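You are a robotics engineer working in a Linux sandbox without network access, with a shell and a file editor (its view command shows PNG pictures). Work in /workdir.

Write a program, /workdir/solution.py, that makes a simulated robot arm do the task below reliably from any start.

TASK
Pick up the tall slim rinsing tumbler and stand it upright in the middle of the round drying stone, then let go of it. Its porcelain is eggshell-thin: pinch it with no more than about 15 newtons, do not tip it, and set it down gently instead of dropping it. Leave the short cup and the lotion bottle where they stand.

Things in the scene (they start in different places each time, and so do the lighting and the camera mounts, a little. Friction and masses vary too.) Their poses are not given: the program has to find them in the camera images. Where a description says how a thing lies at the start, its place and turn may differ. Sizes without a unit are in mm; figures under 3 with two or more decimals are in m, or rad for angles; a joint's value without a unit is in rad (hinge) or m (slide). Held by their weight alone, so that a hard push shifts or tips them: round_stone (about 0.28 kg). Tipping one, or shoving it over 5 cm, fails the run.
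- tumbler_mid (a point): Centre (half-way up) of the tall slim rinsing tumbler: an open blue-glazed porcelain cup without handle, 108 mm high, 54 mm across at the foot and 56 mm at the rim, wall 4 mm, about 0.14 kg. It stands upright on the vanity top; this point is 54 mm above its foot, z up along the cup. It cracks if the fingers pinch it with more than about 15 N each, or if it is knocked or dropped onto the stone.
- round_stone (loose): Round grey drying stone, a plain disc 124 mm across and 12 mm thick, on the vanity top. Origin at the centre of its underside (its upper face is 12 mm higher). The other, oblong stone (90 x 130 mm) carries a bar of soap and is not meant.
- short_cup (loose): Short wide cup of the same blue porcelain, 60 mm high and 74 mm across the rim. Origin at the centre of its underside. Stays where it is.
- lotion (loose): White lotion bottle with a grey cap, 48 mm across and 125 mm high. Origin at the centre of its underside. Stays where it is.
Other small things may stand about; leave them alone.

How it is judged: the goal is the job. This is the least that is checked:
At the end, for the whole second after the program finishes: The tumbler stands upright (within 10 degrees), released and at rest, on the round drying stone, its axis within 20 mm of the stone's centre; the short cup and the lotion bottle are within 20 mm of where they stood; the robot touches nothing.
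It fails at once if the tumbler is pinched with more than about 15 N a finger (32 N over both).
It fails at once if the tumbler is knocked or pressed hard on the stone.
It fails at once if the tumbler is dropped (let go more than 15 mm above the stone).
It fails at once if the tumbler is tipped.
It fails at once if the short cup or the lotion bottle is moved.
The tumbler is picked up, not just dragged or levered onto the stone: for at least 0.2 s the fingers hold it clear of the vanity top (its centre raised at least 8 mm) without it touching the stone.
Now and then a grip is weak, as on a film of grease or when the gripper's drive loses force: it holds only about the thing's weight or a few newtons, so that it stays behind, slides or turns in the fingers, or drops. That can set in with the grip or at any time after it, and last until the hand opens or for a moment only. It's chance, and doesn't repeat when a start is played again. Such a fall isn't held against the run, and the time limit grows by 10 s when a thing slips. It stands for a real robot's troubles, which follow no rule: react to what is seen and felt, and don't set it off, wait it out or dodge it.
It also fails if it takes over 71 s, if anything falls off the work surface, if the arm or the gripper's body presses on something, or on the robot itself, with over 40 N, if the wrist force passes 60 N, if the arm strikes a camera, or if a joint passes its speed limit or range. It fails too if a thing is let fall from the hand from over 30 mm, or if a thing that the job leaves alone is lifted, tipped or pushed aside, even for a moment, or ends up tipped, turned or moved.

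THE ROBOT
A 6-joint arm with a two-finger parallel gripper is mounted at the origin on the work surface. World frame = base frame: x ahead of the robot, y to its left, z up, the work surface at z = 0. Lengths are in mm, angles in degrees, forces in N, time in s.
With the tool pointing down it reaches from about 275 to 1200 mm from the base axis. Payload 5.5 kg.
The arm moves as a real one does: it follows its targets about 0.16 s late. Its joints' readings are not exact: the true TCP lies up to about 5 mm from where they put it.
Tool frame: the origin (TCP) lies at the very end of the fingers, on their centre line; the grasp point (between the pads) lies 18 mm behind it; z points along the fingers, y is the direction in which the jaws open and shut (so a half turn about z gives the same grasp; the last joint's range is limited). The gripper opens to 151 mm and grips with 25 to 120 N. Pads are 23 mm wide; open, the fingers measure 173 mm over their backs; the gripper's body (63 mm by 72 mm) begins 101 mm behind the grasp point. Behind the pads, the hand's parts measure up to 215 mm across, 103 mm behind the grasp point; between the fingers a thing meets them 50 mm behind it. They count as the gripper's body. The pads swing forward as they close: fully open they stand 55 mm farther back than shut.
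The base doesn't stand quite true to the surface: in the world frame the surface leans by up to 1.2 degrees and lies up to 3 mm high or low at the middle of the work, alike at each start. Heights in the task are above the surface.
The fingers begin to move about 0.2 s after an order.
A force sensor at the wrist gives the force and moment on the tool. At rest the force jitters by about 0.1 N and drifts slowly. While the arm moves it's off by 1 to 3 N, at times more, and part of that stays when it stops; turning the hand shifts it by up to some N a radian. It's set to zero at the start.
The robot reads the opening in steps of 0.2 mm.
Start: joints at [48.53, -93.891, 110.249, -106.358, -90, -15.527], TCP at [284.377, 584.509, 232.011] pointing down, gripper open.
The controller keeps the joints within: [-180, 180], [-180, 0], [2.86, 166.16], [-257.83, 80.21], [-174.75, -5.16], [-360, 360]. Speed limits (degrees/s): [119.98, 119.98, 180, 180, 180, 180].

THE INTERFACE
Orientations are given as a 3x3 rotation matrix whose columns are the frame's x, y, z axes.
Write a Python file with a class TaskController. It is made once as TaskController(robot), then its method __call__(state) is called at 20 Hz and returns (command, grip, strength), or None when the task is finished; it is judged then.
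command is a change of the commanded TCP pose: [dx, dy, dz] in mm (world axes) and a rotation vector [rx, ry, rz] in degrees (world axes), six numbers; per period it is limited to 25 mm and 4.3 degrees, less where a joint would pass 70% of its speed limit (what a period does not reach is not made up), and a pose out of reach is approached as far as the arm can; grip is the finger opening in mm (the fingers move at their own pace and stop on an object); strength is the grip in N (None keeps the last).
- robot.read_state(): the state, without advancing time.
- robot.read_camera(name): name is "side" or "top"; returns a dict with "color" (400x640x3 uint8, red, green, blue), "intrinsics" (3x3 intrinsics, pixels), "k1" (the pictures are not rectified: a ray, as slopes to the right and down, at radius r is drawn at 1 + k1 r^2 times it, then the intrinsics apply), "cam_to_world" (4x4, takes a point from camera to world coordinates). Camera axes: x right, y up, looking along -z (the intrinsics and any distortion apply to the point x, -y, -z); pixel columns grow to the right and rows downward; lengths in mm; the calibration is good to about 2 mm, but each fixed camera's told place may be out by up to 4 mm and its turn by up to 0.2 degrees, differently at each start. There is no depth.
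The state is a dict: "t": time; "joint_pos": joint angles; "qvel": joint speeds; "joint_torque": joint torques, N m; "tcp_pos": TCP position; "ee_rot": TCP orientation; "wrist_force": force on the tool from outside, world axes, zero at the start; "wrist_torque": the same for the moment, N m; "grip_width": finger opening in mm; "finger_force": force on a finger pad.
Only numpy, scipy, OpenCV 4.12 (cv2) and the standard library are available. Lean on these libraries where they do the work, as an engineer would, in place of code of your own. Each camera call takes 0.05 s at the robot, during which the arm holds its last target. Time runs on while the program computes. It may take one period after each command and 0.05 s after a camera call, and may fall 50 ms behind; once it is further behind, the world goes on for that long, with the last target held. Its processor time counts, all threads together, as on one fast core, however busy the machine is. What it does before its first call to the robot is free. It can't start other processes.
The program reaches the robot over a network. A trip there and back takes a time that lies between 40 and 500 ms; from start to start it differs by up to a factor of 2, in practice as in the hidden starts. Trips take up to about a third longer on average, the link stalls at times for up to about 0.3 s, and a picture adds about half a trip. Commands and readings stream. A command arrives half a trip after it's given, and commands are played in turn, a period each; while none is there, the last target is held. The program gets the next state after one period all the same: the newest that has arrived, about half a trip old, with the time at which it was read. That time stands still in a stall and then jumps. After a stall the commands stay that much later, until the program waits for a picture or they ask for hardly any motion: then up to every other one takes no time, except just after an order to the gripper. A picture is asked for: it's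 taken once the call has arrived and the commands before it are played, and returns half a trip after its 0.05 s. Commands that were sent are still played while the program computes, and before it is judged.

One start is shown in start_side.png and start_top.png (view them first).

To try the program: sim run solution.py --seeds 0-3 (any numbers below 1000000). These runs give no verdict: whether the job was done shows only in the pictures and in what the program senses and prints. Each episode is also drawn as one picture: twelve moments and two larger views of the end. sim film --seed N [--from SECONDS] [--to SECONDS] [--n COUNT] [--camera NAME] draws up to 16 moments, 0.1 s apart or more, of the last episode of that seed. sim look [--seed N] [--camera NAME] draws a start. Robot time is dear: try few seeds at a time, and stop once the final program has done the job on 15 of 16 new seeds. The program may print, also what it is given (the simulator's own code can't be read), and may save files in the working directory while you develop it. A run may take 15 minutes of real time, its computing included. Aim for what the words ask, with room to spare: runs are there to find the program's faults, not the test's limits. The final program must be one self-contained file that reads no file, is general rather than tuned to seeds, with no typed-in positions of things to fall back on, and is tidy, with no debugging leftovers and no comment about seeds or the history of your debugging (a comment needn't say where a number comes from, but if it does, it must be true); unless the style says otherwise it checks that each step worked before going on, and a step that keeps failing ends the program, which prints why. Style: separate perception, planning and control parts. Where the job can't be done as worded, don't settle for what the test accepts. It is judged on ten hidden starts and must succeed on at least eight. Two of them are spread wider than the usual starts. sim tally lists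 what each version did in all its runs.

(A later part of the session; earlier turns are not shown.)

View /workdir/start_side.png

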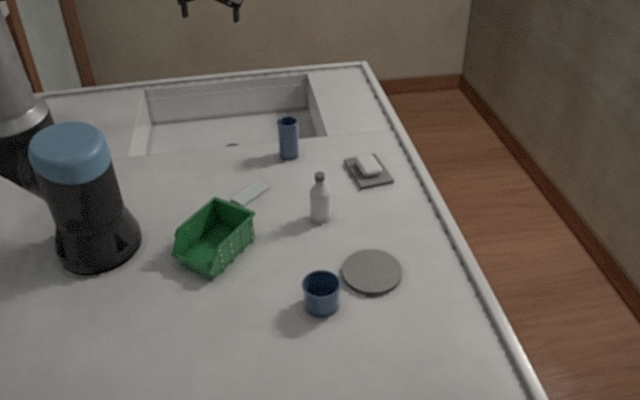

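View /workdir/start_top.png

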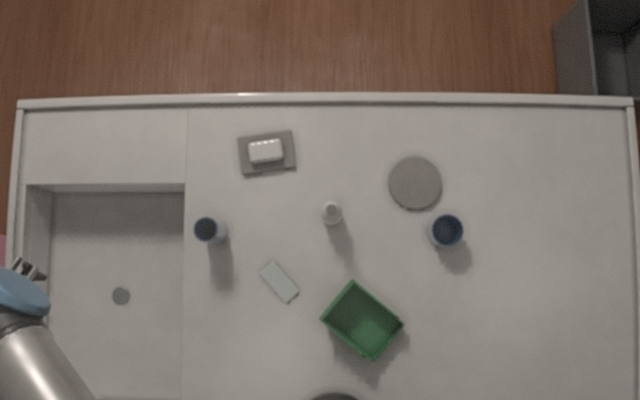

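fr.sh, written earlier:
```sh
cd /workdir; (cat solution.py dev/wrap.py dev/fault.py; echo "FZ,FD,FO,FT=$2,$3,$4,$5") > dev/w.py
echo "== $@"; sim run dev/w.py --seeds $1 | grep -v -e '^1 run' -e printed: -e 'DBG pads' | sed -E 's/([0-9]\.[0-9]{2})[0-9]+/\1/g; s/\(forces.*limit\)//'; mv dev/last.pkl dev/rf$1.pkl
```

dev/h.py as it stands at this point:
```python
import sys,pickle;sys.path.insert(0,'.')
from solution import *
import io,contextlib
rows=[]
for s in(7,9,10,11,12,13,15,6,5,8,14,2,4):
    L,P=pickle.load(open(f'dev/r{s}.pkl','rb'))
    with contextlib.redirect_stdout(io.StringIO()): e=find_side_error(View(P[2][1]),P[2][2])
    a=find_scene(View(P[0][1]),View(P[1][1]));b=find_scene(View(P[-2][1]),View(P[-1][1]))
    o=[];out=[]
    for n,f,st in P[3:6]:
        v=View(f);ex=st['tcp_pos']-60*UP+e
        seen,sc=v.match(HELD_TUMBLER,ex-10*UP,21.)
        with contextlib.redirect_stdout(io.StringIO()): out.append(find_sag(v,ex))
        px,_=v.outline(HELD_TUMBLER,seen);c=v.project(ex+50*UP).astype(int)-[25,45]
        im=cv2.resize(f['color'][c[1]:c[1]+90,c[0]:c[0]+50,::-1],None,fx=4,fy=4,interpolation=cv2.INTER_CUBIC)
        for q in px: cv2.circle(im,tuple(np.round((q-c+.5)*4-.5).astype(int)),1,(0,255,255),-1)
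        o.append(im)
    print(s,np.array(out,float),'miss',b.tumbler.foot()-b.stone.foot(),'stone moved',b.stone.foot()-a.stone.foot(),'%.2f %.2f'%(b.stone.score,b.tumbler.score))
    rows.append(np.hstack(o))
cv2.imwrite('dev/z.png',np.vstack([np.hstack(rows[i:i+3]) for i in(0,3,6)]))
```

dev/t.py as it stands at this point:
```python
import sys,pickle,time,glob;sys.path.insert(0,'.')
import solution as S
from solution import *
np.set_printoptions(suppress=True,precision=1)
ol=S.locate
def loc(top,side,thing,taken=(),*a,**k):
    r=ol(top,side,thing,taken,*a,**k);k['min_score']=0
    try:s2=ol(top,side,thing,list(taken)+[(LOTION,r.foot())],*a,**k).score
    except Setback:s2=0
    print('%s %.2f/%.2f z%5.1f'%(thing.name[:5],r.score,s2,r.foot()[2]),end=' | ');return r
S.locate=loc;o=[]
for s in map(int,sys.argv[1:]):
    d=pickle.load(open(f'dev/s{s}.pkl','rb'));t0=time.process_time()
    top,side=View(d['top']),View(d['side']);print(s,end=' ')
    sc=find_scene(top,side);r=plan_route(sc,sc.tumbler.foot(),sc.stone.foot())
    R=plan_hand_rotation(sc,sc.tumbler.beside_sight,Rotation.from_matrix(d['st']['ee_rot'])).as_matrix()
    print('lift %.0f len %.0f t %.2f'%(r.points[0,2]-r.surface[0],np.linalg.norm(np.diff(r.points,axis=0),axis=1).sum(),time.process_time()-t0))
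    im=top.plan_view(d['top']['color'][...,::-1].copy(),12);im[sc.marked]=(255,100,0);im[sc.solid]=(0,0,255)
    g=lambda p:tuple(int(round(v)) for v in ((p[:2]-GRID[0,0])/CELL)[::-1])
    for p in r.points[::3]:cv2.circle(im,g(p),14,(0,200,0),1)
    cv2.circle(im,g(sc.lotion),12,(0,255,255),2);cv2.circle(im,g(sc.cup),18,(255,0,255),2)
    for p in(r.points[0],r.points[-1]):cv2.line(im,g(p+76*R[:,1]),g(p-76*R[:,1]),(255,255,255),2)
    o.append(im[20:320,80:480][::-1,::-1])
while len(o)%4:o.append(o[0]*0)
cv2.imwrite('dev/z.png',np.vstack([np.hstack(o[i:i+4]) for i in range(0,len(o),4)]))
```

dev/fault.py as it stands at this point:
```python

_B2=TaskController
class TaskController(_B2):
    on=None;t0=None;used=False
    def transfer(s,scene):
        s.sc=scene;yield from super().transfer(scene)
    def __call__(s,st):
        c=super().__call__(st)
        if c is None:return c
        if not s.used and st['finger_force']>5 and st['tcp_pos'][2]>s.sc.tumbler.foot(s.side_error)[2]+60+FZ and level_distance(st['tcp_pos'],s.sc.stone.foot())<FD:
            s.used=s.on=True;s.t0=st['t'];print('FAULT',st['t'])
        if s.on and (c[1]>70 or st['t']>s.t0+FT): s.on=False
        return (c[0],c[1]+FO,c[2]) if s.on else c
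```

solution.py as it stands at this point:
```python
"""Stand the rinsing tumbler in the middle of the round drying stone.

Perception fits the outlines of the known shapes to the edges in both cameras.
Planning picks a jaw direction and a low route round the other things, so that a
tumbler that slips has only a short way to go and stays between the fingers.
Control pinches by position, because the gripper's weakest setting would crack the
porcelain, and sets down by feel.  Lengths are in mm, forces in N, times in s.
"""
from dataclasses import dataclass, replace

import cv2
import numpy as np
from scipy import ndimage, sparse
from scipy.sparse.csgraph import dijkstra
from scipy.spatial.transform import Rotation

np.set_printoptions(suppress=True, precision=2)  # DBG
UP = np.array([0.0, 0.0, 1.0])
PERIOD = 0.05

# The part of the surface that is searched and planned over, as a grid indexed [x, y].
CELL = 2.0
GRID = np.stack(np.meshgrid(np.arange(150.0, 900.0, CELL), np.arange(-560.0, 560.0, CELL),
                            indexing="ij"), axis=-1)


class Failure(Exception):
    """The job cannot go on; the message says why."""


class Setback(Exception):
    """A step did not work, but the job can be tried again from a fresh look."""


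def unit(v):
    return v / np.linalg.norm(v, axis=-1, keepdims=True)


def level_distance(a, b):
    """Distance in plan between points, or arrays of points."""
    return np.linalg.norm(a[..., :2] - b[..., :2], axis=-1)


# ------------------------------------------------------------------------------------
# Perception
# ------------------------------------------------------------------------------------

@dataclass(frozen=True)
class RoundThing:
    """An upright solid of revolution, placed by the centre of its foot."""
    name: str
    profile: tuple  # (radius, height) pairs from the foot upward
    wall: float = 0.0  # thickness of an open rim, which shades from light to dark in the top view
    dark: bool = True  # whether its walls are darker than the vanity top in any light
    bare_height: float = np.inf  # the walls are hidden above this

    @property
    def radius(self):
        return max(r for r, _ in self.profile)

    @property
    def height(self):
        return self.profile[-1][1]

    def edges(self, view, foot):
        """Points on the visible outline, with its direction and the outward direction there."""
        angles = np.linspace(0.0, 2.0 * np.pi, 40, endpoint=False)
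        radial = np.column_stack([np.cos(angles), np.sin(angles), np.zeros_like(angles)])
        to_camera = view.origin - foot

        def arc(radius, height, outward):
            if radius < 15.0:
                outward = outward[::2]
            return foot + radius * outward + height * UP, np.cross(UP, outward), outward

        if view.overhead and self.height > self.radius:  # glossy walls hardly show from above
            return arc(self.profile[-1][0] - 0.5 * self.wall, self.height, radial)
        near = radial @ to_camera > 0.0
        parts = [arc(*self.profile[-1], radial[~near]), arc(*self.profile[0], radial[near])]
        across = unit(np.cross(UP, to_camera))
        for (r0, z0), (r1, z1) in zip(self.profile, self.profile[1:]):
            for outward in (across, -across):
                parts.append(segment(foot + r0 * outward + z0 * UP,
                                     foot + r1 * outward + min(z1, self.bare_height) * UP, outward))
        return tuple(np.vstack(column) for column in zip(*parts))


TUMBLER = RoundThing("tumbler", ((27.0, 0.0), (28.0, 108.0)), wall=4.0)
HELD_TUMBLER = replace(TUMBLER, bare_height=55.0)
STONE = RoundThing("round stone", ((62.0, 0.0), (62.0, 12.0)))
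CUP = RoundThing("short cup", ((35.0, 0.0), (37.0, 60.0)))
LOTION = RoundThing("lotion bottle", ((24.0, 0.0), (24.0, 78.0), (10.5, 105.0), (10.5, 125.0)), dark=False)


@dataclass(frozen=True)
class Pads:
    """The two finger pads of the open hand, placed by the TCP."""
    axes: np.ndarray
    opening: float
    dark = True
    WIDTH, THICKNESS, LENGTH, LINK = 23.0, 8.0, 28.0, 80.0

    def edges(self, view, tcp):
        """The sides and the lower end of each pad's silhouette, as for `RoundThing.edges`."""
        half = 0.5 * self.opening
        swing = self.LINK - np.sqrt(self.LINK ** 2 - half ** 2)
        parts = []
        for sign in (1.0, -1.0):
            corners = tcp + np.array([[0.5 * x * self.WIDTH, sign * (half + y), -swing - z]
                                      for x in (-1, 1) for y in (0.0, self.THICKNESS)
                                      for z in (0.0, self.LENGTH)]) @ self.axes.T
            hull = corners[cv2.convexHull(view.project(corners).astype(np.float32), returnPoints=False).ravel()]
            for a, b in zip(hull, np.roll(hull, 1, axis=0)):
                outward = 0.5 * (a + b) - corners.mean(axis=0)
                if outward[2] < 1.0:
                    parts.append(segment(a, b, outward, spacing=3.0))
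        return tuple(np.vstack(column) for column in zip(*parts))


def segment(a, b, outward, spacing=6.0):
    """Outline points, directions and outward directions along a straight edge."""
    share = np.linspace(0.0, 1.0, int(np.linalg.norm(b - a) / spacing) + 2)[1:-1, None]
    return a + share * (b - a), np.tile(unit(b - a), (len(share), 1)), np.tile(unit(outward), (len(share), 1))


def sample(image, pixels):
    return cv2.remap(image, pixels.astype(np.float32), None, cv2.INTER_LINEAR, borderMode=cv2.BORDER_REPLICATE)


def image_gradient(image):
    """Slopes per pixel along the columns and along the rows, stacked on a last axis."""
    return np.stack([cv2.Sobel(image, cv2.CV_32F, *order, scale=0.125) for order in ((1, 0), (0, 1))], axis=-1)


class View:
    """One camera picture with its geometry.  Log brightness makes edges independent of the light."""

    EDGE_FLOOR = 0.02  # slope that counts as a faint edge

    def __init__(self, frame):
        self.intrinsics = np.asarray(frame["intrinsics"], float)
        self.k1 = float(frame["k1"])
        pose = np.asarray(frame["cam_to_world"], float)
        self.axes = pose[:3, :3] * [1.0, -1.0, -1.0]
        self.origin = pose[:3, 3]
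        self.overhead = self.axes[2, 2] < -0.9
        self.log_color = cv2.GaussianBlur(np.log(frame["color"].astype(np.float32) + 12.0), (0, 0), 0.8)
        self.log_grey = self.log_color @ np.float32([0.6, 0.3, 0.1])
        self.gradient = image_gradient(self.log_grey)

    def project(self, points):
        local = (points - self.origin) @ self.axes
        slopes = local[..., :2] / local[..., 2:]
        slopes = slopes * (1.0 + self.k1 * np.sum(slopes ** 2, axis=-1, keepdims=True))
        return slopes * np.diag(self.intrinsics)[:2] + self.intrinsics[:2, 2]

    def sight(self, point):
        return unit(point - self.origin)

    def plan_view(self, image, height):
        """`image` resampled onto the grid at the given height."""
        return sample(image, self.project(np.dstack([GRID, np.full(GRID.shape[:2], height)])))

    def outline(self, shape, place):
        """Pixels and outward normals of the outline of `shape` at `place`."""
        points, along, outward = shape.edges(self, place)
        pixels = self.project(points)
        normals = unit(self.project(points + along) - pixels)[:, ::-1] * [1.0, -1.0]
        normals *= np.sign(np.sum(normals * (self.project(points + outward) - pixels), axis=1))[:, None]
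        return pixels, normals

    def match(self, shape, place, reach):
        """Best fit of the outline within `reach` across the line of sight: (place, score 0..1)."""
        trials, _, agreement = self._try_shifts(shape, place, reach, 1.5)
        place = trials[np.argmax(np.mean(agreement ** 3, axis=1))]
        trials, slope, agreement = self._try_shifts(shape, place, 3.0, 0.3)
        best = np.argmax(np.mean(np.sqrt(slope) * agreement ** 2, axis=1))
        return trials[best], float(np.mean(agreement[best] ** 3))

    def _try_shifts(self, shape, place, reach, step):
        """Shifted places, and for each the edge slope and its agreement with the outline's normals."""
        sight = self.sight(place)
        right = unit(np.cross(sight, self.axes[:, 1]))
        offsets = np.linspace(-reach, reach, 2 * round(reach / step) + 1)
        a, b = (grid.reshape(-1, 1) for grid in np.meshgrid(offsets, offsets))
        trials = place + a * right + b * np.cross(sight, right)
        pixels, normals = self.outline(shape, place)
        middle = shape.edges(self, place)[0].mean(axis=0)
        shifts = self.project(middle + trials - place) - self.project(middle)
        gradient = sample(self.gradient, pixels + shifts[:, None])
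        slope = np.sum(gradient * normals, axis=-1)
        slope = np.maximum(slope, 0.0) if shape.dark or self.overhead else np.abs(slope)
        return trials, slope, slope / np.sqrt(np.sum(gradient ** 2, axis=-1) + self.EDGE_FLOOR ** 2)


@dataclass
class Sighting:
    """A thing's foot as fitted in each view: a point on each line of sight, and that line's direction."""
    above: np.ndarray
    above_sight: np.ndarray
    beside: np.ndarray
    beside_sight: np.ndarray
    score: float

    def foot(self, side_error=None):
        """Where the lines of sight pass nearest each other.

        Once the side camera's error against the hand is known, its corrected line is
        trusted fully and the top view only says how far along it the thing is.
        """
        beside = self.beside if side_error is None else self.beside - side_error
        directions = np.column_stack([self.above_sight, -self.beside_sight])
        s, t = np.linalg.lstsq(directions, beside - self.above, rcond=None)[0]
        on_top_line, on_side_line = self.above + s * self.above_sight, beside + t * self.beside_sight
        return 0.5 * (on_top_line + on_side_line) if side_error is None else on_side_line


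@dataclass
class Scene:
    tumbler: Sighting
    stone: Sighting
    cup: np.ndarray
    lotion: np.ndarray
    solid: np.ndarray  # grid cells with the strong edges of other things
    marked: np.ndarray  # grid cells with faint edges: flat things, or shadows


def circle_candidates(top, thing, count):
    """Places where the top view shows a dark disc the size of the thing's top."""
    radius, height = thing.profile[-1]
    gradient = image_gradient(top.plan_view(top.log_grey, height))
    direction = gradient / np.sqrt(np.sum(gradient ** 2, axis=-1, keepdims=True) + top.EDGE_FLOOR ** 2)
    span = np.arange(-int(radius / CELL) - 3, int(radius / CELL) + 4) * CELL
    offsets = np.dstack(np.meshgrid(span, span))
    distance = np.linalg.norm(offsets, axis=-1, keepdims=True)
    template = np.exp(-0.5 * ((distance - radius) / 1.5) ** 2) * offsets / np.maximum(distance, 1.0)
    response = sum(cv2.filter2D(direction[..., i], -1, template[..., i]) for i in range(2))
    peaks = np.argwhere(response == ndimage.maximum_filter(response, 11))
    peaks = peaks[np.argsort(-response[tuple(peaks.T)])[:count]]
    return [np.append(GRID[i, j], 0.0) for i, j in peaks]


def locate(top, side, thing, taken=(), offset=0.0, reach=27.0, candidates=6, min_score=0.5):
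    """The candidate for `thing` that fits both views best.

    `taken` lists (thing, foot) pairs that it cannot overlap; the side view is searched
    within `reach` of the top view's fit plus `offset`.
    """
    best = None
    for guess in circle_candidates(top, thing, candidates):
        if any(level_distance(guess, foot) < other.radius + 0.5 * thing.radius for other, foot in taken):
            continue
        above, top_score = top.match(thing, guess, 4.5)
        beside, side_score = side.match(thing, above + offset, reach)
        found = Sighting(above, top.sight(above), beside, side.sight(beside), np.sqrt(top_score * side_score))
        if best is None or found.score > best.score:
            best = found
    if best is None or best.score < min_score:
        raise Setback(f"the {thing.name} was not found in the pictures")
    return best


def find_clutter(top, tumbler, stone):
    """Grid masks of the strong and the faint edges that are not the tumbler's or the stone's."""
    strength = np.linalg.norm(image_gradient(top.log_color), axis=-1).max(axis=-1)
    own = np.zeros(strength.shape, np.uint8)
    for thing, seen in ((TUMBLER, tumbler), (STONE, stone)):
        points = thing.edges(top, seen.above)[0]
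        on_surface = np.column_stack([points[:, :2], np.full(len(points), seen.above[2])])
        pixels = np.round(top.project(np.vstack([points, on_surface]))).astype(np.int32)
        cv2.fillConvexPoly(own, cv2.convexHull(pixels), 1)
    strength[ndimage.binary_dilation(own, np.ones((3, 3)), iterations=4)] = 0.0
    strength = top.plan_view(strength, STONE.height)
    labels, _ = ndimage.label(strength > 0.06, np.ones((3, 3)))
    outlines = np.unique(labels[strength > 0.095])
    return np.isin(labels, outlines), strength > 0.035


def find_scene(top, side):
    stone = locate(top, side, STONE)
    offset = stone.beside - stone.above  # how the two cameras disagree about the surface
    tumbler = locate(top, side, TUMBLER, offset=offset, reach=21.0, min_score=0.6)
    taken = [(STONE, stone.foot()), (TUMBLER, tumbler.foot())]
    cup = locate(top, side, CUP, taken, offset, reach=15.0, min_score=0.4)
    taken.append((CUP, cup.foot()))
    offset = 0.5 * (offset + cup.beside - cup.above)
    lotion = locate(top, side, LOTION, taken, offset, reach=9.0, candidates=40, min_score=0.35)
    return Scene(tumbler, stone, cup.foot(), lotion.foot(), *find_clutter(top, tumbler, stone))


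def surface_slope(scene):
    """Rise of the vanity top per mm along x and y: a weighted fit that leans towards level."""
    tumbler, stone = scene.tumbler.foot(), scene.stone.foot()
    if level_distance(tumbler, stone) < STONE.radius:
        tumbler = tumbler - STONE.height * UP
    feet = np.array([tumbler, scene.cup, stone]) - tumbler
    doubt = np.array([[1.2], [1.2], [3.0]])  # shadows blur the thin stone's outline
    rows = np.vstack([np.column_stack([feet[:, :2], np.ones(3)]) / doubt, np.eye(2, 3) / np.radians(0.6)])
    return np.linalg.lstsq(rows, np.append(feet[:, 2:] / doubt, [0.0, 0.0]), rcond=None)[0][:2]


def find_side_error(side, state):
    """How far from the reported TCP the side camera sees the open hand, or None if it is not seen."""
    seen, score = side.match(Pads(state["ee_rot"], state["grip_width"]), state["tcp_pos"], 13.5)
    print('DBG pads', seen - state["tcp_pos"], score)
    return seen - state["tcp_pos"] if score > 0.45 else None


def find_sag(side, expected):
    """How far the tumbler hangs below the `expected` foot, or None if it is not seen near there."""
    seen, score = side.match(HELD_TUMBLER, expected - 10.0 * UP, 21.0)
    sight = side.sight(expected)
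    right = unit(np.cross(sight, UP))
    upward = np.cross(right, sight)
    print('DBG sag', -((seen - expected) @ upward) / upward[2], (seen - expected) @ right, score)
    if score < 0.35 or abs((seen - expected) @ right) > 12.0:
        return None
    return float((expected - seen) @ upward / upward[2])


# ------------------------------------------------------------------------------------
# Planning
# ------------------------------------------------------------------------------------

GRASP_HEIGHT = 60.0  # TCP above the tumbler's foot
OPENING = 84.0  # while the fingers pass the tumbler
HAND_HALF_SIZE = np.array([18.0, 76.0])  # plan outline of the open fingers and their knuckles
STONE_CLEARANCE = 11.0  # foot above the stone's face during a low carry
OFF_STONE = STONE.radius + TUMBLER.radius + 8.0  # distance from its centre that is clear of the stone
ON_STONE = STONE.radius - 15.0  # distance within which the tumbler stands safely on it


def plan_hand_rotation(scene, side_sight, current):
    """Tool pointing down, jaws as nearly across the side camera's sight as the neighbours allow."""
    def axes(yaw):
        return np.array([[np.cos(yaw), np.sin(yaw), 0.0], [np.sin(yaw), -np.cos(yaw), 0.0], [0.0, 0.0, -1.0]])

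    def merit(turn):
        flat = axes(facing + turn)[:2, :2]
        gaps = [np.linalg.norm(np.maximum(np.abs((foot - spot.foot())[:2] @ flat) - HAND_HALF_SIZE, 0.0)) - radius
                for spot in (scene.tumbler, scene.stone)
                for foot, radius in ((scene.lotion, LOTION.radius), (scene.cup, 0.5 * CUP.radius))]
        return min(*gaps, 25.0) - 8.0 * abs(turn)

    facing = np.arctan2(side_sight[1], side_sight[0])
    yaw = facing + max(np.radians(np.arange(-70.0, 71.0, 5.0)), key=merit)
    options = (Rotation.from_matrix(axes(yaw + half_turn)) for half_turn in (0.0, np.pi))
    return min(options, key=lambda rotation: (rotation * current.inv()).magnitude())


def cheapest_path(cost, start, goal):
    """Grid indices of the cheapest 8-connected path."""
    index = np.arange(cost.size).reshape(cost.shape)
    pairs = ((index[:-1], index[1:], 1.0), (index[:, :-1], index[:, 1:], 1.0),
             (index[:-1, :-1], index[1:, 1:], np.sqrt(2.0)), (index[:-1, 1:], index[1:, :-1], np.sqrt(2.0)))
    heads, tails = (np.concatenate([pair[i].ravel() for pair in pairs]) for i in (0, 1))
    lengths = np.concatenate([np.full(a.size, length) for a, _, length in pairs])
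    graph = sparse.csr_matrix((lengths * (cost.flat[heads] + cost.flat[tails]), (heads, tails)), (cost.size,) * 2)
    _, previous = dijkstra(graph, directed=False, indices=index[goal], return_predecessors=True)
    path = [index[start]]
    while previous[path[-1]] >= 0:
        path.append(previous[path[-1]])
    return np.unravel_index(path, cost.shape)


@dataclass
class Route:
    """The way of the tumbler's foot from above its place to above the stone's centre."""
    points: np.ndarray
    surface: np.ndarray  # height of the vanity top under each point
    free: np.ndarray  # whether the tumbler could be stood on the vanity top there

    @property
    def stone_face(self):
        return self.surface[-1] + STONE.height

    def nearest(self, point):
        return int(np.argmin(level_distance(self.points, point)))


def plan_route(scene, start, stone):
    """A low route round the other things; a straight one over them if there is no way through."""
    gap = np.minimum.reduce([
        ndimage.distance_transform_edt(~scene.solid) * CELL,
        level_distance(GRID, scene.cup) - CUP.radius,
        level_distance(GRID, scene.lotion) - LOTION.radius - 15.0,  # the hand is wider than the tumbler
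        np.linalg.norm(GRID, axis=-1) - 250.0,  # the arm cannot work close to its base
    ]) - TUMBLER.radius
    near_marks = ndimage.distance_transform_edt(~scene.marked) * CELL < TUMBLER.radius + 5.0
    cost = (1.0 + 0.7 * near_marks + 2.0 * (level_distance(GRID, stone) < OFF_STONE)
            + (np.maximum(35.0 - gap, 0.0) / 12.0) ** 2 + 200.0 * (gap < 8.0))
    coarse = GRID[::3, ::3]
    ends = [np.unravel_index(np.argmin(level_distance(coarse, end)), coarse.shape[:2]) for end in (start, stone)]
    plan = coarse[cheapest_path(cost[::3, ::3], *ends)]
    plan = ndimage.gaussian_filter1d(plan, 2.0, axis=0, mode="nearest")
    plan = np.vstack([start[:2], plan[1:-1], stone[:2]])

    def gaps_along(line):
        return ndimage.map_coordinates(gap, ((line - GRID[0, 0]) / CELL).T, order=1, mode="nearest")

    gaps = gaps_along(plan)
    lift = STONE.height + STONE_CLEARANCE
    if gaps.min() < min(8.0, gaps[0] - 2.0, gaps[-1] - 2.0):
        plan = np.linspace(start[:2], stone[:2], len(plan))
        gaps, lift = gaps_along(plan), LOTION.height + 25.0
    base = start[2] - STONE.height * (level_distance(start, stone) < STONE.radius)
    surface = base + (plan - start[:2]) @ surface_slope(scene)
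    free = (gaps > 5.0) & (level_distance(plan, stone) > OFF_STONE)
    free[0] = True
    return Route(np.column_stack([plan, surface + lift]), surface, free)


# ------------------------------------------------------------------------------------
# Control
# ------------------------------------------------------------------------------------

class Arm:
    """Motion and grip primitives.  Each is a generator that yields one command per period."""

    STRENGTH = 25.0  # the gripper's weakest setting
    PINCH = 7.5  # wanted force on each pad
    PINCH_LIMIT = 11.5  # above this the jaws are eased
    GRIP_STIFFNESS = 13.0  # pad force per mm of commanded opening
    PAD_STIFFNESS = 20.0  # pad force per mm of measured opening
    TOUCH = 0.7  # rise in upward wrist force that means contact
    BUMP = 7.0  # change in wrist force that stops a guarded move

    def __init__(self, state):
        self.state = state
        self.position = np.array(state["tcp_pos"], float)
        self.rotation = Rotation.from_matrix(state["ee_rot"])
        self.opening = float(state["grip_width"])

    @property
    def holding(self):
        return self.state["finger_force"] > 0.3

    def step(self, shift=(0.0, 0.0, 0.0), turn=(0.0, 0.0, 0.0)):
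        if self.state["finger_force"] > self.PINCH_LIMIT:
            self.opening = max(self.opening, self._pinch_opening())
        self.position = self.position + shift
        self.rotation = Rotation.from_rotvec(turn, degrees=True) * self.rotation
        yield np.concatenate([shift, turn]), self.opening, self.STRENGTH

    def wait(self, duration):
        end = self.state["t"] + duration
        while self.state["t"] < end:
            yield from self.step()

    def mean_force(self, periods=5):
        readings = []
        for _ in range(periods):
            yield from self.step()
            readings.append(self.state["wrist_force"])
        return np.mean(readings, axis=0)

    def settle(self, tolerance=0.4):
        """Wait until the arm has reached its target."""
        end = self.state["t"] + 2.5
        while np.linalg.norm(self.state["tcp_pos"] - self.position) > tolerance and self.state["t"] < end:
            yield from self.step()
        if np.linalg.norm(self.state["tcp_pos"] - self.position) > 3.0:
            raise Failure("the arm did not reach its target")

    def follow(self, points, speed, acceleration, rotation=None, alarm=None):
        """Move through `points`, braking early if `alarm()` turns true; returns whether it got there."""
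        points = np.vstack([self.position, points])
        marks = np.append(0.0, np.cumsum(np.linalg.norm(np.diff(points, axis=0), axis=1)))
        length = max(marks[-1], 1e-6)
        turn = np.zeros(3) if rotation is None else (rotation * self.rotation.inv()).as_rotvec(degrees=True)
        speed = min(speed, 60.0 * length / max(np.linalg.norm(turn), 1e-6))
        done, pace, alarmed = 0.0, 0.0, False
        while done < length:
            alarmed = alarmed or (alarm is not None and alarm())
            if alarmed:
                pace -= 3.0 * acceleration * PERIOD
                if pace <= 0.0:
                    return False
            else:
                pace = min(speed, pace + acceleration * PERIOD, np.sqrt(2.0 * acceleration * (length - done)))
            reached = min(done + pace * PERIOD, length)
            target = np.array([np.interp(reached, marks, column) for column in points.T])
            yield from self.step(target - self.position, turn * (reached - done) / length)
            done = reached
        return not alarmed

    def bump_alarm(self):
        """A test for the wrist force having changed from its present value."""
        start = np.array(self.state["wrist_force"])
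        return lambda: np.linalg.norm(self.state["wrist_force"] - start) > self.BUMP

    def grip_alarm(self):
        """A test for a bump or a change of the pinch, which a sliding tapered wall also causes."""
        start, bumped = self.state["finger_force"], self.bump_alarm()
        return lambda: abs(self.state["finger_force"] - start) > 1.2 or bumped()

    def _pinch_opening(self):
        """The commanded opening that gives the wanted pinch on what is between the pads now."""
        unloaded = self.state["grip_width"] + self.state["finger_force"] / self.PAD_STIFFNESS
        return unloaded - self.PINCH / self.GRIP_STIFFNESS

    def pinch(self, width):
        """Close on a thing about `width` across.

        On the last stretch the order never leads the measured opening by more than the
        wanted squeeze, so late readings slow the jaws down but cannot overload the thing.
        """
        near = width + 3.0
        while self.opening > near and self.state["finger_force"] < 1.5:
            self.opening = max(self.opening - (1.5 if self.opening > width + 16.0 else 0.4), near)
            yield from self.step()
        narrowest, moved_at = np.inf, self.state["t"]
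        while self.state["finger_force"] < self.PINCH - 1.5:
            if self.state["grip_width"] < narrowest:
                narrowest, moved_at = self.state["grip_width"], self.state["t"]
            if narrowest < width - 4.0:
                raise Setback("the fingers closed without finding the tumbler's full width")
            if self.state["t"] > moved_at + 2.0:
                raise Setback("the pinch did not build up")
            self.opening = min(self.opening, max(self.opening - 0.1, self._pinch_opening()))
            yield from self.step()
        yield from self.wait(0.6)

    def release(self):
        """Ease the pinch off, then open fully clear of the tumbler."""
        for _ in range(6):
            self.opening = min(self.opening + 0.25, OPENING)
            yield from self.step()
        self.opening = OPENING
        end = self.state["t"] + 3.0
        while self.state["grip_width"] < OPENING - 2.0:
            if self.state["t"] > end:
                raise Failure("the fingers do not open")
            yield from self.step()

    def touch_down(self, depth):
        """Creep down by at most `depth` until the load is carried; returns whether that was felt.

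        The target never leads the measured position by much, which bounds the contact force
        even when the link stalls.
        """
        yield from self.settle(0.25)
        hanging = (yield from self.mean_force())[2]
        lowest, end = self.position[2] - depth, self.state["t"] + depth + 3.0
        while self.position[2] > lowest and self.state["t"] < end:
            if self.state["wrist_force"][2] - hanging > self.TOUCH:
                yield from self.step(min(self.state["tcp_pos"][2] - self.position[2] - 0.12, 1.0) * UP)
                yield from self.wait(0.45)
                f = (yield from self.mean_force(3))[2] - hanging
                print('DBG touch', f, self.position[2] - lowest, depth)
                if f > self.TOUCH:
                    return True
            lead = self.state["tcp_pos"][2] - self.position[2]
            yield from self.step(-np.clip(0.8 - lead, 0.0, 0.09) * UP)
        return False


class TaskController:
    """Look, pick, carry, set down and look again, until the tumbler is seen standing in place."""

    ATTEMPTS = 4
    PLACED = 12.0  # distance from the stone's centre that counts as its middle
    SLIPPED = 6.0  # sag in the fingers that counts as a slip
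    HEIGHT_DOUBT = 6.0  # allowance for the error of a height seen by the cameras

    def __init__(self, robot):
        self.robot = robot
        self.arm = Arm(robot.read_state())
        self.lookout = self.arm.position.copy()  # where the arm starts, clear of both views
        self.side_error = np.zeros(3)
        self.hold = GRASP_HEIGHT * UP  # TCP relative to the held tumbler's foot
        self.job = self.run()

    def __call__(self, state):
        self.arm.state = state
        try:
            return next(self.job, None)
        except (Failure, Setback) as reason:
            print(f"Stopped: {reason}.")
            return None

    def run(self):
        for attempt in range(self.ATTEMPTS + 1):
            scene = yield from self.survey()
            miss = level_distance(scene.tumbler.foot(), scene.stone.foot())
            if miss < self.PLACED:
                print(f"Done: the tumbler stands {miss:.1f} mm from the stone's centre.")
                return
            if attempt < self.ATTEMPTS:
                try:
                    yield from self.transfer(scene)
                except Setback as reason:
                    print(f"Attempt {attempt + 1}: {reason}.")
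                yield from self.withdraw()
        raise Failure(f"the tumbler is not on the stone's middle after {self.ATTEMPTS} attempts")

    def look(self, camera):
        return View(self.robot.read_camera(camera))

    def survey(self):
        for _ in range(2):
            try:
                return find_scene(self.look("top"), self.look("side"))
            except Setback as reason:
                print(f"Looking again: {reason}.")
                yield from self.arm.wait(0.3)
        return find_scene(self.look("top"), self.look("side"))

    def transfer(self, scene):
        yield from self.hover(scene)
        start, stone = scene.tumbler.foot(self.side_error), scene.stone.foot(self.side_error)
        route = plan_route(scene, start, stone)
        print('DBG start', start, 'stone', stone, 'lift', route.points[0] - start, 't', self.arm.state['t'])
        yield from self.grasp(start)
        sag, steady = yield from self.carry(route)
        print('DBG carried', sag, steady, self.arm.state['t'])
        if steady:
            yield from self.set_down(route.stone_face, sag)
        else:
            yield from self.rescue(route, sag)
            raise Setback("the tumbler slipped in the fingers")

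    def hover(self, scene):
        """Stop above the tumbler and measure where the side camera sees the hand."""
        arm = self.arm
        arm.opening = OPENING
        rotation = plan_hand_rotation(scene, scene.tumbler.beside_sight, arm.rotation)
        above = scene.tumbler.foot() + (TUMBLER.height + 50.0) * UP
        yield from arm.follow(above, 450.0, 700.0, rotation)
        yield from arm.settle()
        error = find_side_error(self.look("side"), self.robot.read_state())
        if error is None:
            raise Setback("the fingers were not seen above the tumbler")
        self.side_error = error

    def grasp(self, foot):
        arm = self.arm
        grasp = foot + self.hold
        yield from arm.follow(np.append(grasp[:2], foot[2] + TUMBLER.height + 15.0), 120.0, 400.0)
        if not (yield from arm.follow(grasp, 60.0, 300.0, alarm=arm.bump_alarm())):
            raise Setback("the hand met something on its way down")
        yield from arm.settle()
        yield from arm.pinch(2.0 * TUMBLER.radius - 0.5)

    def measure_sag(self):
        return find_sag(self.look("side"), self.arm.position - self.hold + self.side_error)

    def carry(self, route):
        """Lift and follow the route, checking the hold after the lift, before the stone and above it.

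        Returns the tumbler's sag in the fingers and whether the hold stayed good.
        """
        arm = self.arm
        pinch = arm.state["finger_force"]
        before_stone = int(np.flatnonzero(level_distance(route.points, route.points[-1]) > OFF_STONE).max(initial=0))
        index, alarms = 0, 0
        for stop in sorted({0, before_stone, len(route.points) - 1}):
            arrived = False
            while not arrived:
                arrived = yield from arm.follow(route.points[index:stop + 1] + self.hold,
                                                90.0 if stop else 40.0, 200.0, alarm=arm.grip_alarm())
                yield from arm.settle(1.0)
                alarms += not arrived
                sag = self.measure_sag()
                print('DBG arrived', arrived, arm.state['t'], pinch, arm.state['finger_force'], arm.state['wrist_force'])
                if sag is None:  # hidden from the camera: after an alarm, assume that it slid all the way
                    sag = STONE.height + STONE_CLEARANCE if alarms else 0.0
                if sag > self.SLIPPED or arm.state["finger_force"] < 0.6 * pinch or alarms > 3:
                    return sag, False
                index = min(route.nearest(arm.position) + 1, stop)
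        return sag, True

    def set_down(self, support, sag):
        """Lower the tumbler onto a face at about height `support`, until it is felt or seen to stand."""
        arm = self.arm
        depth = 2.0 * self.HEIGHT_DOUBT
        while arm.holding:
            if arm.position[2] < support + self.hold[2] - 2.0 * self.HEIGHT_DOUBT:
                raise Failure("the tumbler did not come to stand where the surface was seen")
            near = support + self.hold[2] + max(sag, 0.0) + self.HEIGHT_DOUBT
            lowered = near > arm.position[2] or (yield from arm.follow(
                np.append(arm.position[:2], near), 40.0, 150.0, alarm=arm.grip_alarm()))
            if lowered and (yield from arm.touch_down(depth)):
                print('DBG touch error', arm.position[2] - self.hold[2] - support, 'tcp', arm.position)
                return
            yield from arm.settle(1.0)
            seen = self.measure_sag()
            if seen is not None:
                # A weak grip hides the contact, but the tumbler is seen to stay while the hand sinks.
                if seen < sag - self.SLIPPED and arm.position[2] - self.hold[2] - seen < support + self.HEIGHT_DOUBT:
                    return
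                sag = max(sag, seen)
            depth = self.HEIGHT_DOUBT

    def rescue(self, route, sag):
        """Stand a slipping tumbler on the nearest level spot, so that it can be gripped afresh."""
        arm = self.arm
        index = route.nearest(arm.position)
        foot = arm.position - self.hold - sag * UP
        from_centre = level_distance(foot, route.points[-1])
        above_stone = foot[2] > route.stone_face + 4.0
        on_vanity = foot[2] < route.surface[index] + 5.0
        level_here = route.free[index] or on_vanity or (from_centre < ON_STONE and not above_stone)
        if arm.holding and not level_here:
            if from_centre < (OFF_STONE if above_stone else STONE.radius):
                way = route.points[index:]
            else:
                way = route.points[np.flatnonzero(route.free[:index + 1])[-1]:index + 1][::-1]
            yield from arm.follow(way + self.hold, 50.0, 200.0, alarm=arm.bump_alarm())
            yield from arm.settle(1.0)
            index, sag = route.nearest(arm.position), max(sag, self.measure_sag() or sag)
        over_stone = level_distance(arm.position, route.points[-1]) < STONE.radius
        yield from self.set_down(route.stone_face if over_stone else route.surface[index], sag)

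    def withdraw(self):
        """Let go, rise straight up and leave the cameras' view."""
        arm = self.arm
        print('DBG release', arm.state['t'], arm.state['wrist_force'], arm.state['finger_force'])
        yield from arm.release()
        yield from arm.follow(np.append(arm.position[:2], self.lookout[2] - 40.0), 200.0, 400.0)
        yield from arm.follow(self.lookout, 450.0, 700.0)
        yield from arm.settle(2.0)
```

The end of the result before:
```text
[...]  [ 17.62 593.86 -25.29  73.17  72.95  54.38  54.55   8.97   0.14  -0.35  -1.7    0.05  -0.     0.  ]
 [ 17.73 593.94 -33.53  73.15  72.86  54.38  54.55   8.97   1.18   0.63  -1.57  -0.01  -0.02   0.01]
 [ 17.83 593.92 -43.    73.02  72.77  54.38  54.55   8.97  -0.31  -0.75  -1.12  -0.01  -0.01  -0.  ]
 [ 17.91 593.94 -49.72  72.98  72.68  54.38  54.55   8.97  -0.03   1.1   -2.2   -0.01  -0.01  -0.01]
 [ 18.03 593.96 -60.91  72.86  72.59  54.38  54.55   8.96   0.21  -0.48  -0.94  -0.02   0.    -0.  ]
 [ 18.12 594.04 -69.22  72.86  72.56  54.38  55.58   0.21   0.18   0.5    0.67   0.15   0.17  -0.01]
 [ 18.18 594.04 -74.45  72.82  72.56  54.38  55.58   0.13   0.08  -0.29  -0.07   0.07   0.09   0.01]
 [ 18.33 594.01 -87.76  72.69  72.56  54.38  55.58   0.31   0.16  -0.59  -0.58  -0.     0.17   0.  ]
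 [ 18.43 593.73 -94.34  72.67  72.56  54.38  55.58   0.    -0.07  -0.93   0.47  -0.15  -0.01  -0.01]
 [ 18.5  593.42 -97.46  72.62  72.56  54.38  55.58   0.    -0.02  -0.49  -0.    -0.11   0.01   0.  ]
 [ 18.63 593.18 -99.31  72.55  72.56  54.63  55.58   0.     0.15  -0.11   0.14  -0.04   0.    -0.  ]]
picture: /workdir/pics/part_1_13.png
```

```bash
cd /workdir; python3 - <<'E'
import pickle,numpy as np
for s in (2,4,5,6,7,8,9,10,11,12,13,14,15,20,21,22,23,24,25,26,27):
    L,P=pickle.load(open(f'dev/r{s}.pkl','rb'));i=np.argmax(L[:,7]<80*(L[:,0]>3));e=L[i:i+10,12].mean()
    t=P[5][2]['t'];k=np.where((L[:,0]>t+1.7)&(L[:,0]<t+2.2))[0]
    print(s,'%.2f'%e,'hang %.2f'%(L[k,12].mean()-e),[round(p[2]['wrist_force'][2]-e,2).item() for p in P[3:6]])
E
python3 - <<'E'
s=open('solution.py').read()
def rep(a,b):
    global s
    assert s.count(a)==1,a
    s=s.replace(a,b)
def between(a,b,new):
    global s
    i=s.index(a);j=s.index(b,i);s=s[:i]+new+s[j:]
# bottle contenders
between('def locate(','def find_clutter(','''def locate(top, side, thing, taken=(), offset=0.0, reach=27.0, candidates=6, min_score=0.5):
    """Sightings of `thing` that fit both views, the best first.

    `taken` lists (thing, foot) pairs that it cannot overlap; the side view is searched
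    within `reach` of the top view's fit plus `offset`.
    """
    sightings = []
    for guess in circle_candidates(top, thing, candidates):
        if any(level_distance(guess, foot) < other.radius + 0.5 * thing.radius for other, foot in taken):
            continue
        above, top_score = top.match(thing, guess, 4.5)
        beside, side_score = side.match(thing, above + offset, reach)
        score = np.sqrt(top_score * side_score)
        if score >= min_score:
            sightings.append(Sighting(above, top.sight(above), beside, side.sight(beside), score))
    if not sightings:
        raise Setback(f"the {thing.name} was not found in the pictures")
    return sorted(sightings, key=lambda sighting: -sighting.score)


''')
rep("locate(top, side, STONE)","locate(top, side, STONE)[0]")
rep("reach=21.0, min_score=0.6)","reach=21.0, min_score=0.6)[0]")
rep("reach=15.0, min_score=0.4)","reach=15.0, min_score=0.4)[0]")
rep('''    lotion = locate(top, side, LOTION, taken, offset, reach=9.0, candidates=40, min_score=0.35)
    return Scene(tumbler, stone, cup.foot(), lotion.foot(), *find_clutter(top, tumbler, stone))''','''    bottles = locate(top, side, LOTION, taken, offset, reach=9.0, candidates=50, min_score=0.35)
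    bottles = [bottle.foot() for bottle in bottles if bottle.score > 0.85 * bottles[0].score]
    return Scene(tumbler, stone, cup.foot(), bottles, *find_clutter(top, tumbler, stone))''')
rep("    lotion: np.ndarray\n","    bottles: list  # white on white is faint, so every place where the lotion bottle may be\n")
rep("maximum_filter(response, 11)","maximum_filter(response, 7)")
rep("for foot, radius in ((scene.lotion, LOTION.radius), (scene.cup, 0.5 * CUP.radius))]","for foot, radius in neighbours]")
rep("    facing = np.arctan2(","    # The knuckles pass above the short cup, so it only has to be clear of the pads.\n    neighbours = [(foot, LOTION.radius) for foot in scene.bottles] + [(scene.cup, 0.5 * CUP.radius)]\n    facing = np.arctan2(")
rep("        level_distance(GRID, scene.lotion) - LOTION.radius - 15.0,  # the hand is wider than the tumbler","        *(level_distance(GRID, foot) - LOTION.radius - 15.0 for foot in scene.bottles),  # room for the hand")
# pinch
rep('''    PINCH = 7.5  # wanted force on each pad
    PINCH_LIMIT = 11.5  # above this the jaws are eased
''','''    PINCH = 5.5  # holding force on each pad; low, since the tapered wall adds to it if it slides
    CLOSING_PINCH = 7.5  # force aimed at while closing
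    PINCH_LIMIT = 10.5  # above this the jaws are eased
''')
rep("max(self.opening, self._pinch_opening())","max(self.opening, self._opening_for(self.CLOSING_PINCH))")
rep('''    def _pinch_opening(self):
        """The commanded opening that gives the wanted pinch on''','''    def _opening_for(self, force):
        """The commanded opening that puts `force` on''')
rep("return unloaded - self.PINCH /","return unloaded - force /")
rep("max(self.opening - 0.1, self._pinch_opening()))","max(self.opening - 0.1, self._opening_for(self.CLOSING_PINCH)))")
rep("< self.PINCH - 1.5:","< self.PINCH:")
rep('''        yield from self.wait(0.6)
''','''        yield from self.wait(0.55)
        self.opening += max(self.state["finger_force"] - self.PINCH, 0.0) / self.GRIP_STIFFNESS
        yield from self.wait(0.6)
''')
rep('''        near = width + 3.0
''','''        self.empty_load = (yield from self.mean_load())
        near = width + 2.5
''')
rep('''        self.opening = float(state["grip_width"])
''','''        self.opening = float(state["grip_width"])
        self.empty_load = 0.0  # upward wrist force read with nothing in the hand
''')
between("    def mean_force(","    def settle(",'''    def mean_load(self, periods=5):
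        """The upward wrist force, averaged while standing still."""
        readings = []
        for _ in range(periods):
            yield from self.step()
            readings.append(self.state["wrist_force"][2])
        return float(np.mean(readings))

''')
between("    def touch_down(","class TaskController",'''    def touch_down(self, depth):
        """Creep down by at most `depth` until the held thing stands; returns whether that was felt.

        The target never leads the measured position by much, which bounds the contact force
        even when the link stalls.
        """
        yield from self.settle(0.25)
        hanging = yield from self.mean_load()
        print('DBG hanging', hanging - self.empty_load, self.state['finger_force'])
        if hanging > self.empty_load - self.HANGING:
            return True
        lowest, end = self.position[2] - depth, self.state["t"] + depth + 3.0
        touches = 0
        while self.position[2] > lowest and self.state["t"] < end:
            if self.state["wrist_force"][2] - hanging > self.TOUCH:
                yield from self.step(min(self.state["tcp_pos"][2] - self.position[2] - 0.12, 1.0) * UP)
                yield from self.wait(0.45)
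                touches += 1
                # A weak grip slides and keeps no pressure, so a repeated touch counts as well.
                if (yield from self.mean_load(3)) - hanging > self.TOUCH or touches == 3:
                    return True
            lead = self.state["tcp_pos"][2] - self.position[2]
            yield from self.step(-np.clip(0.8 - lead, 0.0, 0.09) * UP)
        return False


''')
rep('''    BUMP =''','''    HANGING = 0.4  # least weight in the hand that means the thing still hangs
    BUMP =''')
between("        depth = 2.0 * self.HEIGHT_DOUBT","    def rescue(",'''        standing = support + self.hold[2]  # TCP height at which an unslipped tumbler stands
        near = standing + max(sag, 0.0) + self.HEIGHT_DOUBT
        # A tumbler that has slid far may lean too, which hides part of its sag: then only creep.
        if arm.holding and sag <= self.SLIPPED and near < arm.position[2]:
            yield from arm.follow(np.append(arm.position[:2], near), 40.0, 150.0, alarm=arm.grip_alarm())
        for _ in range(4):
            depth = min(2.0 * self.HEIGHT_DOUBT, arm.position[2] - standing + 2.0 * self.HEIGHT_DOUBT)
            if not arm.holding or (yield from arm.touch_down(depth)):
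                print('DBG touch error', arm.position[2] - self.hold[2] - support, 'tcp', arm.position)
                return
        raise Failure("the tumbler did not come to stand where the surface was seen")

''')
rep("until it is felt or seen to stand","until it is felt to stand")
rep("90.0 if stop else 40.0","75.0 if stop else 40.0")
between("    def run(self):","    def look(",'''    def run(self):
        for attempt in range(self.ATTEMPTS + 1):
            scene = yield from self.survey()
            miss = level_distance(scene.tumbler.foot(), scene.stone.foot())
            if miss < self.PLACED:
                print(f"Done: the tumbler stands {miss:.1f} mm from the stone's centre.")
                return
            if attempt == self.ATTEMPTS:
                raise Failure(f"the tumbler is not on the stone's middle after {attempt} attempts")
            placed = False
            try:
                yield from self.transfer(scene)
                placed = True
            except Setback as reason:
                print(f"Attempt {attempt + 1}: {reason}.")
            yield from self.let_go()
            if placed and self.arm.state["t"] > self.LAST_LOOK:
                print("The tumbler was felt to stand on the stone; no time is left for a last look.")
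                return
            yield from self.arm.follow(self.lookout, 450.0, 700.0)
            yield from self.arm.settle(5.0)

''')
rep("    PLACED =","    LAST_LOOK = 64.0  # latest time to set off for the closing check\n    PLACED =")
rep('''    def withdraw(self):
        """Let go, rise straight up and leave the cameras' view."""''','''    def let_go(self):
        """Open the hand and rise straight up, clear of everything."""''')
rep('''        yield from arm.follow(self.lookout, 450.0, 700.0)
        yield from arm.settle(2.0)
''','')
rep('''self.position) > 3.0:''','''self.position) > tolerance + 3.0:''')
open('solution.py','w').write(s)
E
sed -i 's/^S.locate=loc;//; s/cv2.circle(im,g(sc.lotion),12,(0,255,255),2)/[cv2.circle(im,g(b),12,(0,255,255),2) for b in sc.bottles];print(np.array(sc.bottles).ravel())/' dev/t.py; python3 dev/t.py $(seq 0 15) | paste - -
sed -i "s/finger_force'\]>5/finger_force']>4/" dev/fault.py
bash dev/fr.sh 0 3 999 0.45 99;  bash dev/fr.sh 13 15 200 1.5 0.25; bash dev/fr.sh 9 15 92 0.6 99; bash dev/fr.sh 14 15 150 1.5 0.05
```

```text
2 0.09 hang -1.49 [-1.64, -1.39, -1.44]
4 0.03 hang -1.58 [-1.77, -1.76, -1.77]
5 -0.11 hang -0.93 [-1.23, -1.3, -1.05]
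6 0.05 hang -0.86 [-1.07, -1.16, -1.15]
7 0.14 hang -1.08 [-1.36, -1.24, -1.29]
8 0.10 hang -1.21 [-1.14, -1.37, -1.21]
9 -0.10 hang -1.74 [-1.91, -1.71, -1.68]
10 0.00 hang -1.70 [-1.7, -1.55, -1.65]
11 0.21 hang -1.27 [-1.36, -1.25, -1.32]
12 0.07 hang -1.50 [-1.81, -1.73, -1.63]
13 0.16 hang -1.74 [-1.63, -1.8, -1.74]
14 0.03 hang -1.72 [-1.99, -1.75, -1.7]
15 0.28 hang -1.77 [-2.04, -1.84, -1.98]
20 0.04 hang -1.44 [-1.61, -1.39, -1.42]
21 0.18 hang -1.56 [-1.69, -1.56, -1.75]
22 0.11 hang -1.21 [-1.44, -1.17, -1.22]
23 0.11 hang -1.63 [-1.8, -1.72, -1.64]
24 -0.00 hang -1.34 [-1.59, -1.38, -1.49]
25 0.27 hang -1.30 [-1.4, -1.11, -1.37]
26 -0.01 hang -1.75 [-1.7, -1.68, -1.81]
27 0.04 hang -1.70 [-1.96, -1.96, -1.79]
0 lift 23 len 254 t 0.55	[463.7 -22.6  -7. ]
1 lift 23 len 180 t 0.50	[436.8  42.4 -12.8]
2 lift 23 len 272 t 0.50	[484.  254.7  -9.1]
3 lift 23 len 170 t 0.50	[455.3  -2.6  -7.9]
4 lift 23 len 253 t 0.49	[521.5 218.2  -1.1]
5 lift 23 len 379 t 0.50	[ 418.4 -201.5   -8.2]
6 lift 23 len 277 t 0.48	[ 491.2 -271.3   -5.1]
7 lift 23 len 514 t 0.50	[495.5  -7.   -2.7]
8 lift 23 len 262 t 0.50	[ 443.  -232.3  -25.   258.3 -127.9   -3.1]
9 lift 23 len 152 t 0.49	[461.6 -34.3  -4.8]
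10 lift 23 len 408 t 0.51	[477.1 -47.9   1.5]
11 lift 23 len 268 t 0.48	[ 432.8 -222.    -5.8]
12 lift 23 len 161 t 0.48	[430.4   2.4  -5.9]
13 lift 23 len 316 t 0.47	[430.2  11.4  -5.8]
14 lift 23 len 538 t 0.50	[519.8 -18.3 -10.4]
15 lift 23 len 129 t 0.48	[ 482.4 -273.4   -9.9]
== 0 3 999 0.45 99
seed 0: ran (56.91 s, 1.61 s of it while the program computed)
  peaks : {'wrist_N': 5.84, 'joint_speed': 0.39}
    DBG start [514.93 286.59 -10.6 ] stone [634.07  70.38  -6.83] lift [ 0.  0. 23.] t 2.95
    FAULT 11.61
    DBG sag 0.09 -0.70 0.76
    DBG arrived True 12.16 7.65 1.12 [-0.45  0.04 -1.2 ]
    DBG carried 0.09 False 12.16
    DBG hanging -1.09 1.12
    DBG touch error -0.36 tcp [514.93 286.59  49.04]
    Attempt 1: the tumbler slipped in the fingers.
    DBG release 19.97 [-0.27  0.08 -0.09] 1.06
    DBG start [514.09 286.84 -11.14] stone [634.4   70.39  -7.25] lift [ 0.  0. 23.] t 27.15
    DBG sag 0.09 -0.39 0.74
    DBG arrived True 37.46 7.65 7.45 [-0.51  0.09 -1.21]
    DBG sag -0.21 -0.10 0.80
    DBG arrived True 40.52 7.65 7.45 [-0.32 -0.07 -0.77]
    DBG sag 3.18 1.46 0.67
    DBG arrived True 42.87 7.65 7.45 [-0.29  0.26 -0.96]
    DBG carried 3.18 True 42.87
    DBG hanging -1.12 7.45
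    DBG touch error -0.58 tcp [634.4   70.39  60.05]
    DBG release 50.28 [-0.01  0.13  0.18] 7.56
    Done: the tumbler stands 3.4 mm from the stone's centre.
    peak pad 8.1
seed 0 drawn, picture: /workdir/pics/film_49_0.png
== 13 15 200 1.5 0.25
seed 13: ran (54.93 s, 1.6 s of it while the program computed)
  peaks : {'wrist_N': 9.3, 'joint_speed': 0.42}
    DBG start [383.01 277.55 -13.65] stone [554.4   52.06  -8.28] lift [ 0.  0. 23.] t 2.98
    DBG sag -0.56 -0.98 0.72
    DBG arrived True 13.34 7.66 7.41 [ 0.09 -0.04 -1.24]
    FAULT 15.80
    DBG sag 7.65 -2.93 0.76
    DBG arrived False 16.85 7.66 0.00 [ 0.33 -0.03 -0.15]
    DBG carried 7.65 False 16.85
    DBG touch error 22.99 tcp [486.   164.58  69.75]
    Attempt 1: the tumbler slipped in the fingers.
    DBG release 16.85 [ 0.33 -0.03 -0.15] 0.00
    DBG start [485.97 189.99 -11.07] stone [553.89  51.99  -6.29] lift [ 0.  0. 23.] t 24.84
    DBG sag 0.08 -0.30 0.81
    DBG arrived True 35.31 7.66 7.39 [ 0.15 -0.3  -1.36]
    DBG sag 0.02 -0.01 0.74
    DBG arrived True 37.65 7.66 7.39 [ 0.2  -0.16 -1.52]
    DBG sag 3.49 0.82 0.71
    DBG arrived True 40.17 7.66 7.39 [ 0.23 -0.02 -1.55]
    DBG carried 3.49 True 40.17
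    DBG hanging -1.84 7.39
    DBG touch error -0.58 tcp [553.89  51.99  60.44]
    DBG release 47.84 [ 0.84 -0.17  0.2 ] 7.52
    Done: the tumbler stands 2.0 mm from the stone's centre.
    peak pad 8.2
seed 13 drawn, picture: /workdir/pics/film_50_13.png
== 9 15 92 0.6 99
seed 9: ran (51.34 s, 1.52 s of it while the program computed)
  peaks : {'wrist_N': 7.67, 'joint_speed': 0.41}
    DBG start [483.59 232.36  -9.12] stone [556.36 105.54  -6.25] lift [ 0.  0. 23.] t 3.16
    DBG sag 0.92 -0.39 0.77
    DBG arrived True 14.38 7.64 7.33 [ 0.22 -0.01 -2.14]
    DBG sag 0.43 -0.43 0.79
    DBG arrived True 16.05 7.64 7.33 [-0.17 -0.17 -1.69]
    FAULT 17.19
    DBG sag 10.00 -1.31e-08 0.77
    DBG arrived False 18.25 7.64 0.40 [-0.59  0.41  0.76]
    DBG carried 10.00 False 18.25
    DBG hanging 0.53 0.43
    DBG touch error 11.06 tcp [543.32 120.68  73.24]
    Attempt 1: the tumbler slipped in the fingers.
    DBG release 18.86 [-0.66  0.7   0.4 ] 0.43
    DBG start [541.2  123.95   1.4 ] stone [555.2  105.88  -6.14] lift [ 0.  0. 11.] t 26.48
    DBG sag 3.28 -0.97 0.69
    DBG arrived True 36.70 7.13 6.70 [-0.04  0.08 -1.93]
    DBG sag 2.13 -1.04 0.65
    DBG arrived True 38.08 7.13 6.70 [-0.08 -0.04 -2.01]
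    DBG carried 2.13 True 38.08
    DBG hanging -1.77 6.70
    DBG touch error 0.29 tcp [555.2  105.88  61.61]
    DBG release 44.63 [-0.47  0.02  1.17] 6.88
    Done: the tumbler stands 0.8 mm from the stone's centre.
    peak pad 8.2
seed 9 drawn, picture: /workdir/pics/film_51_9.png
== 14 15 150 1.5 0.05
seed 14: ran (54.87 s, 1.57 s of it while the program computed)
  peaks : {'wrist_N': 5.31, 'joint_speed': 0.68}
    DBG start [ 360.59 -301.    -13.32] stone [564.83  90.14 -12.06] lift [ 0.  0. 23.] t 4.01
    DBG sag 0.60 -2.11 0.59
    DBG arrived True 14.69 7.42 7.21 [-0.08 -0.2  -1.56]
    FAULT 20.6
    DBG sag 18.85 -3.62 0.76
    DBG arrived True 21.55 7.42 0.71 [-0.39 -0.45  0.73]
    DBG carried 18.85 False 21.55
    DBG hanging 1.03 0.72
    DBG touch error 23.00 tcp [462.    83.31  71.49]
    Attempt 1: the tumbler slipped in the fingers.
    DBG release 22.2 [-0.38 -0.32  1.01] 0.72
    DBG start [462.25  86.98  -9.05] stone [567.77  89.86 -10.98] lift [ 0.  0. 23.] t 29.57
    DBG sag 2.83 -0.02 0.69
    DBG arrived True 40.13 7.59 7.33 [-0.03 -0.14 -1.85]
    DBG sag 2.89 -0.06 0.61
    DBG arrived True 42.45 7.59 7.33 [ 0.16  0.22 -1.69]
    DBG carried 2.89 True 42.45
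    DBG hanging -1.64 7.33
    DBG touch error 1.32 tcp [567.77  89.86  63.93]
    DBG release 48.49 [ 0.02 -0.03  0.83] 7.46
    Done: the tumbler stands 1.8 mm from the stone's centre.
    peak pad 8.8
seed 14 drawn, picture: /workdir/pics/film_52_14.png
```

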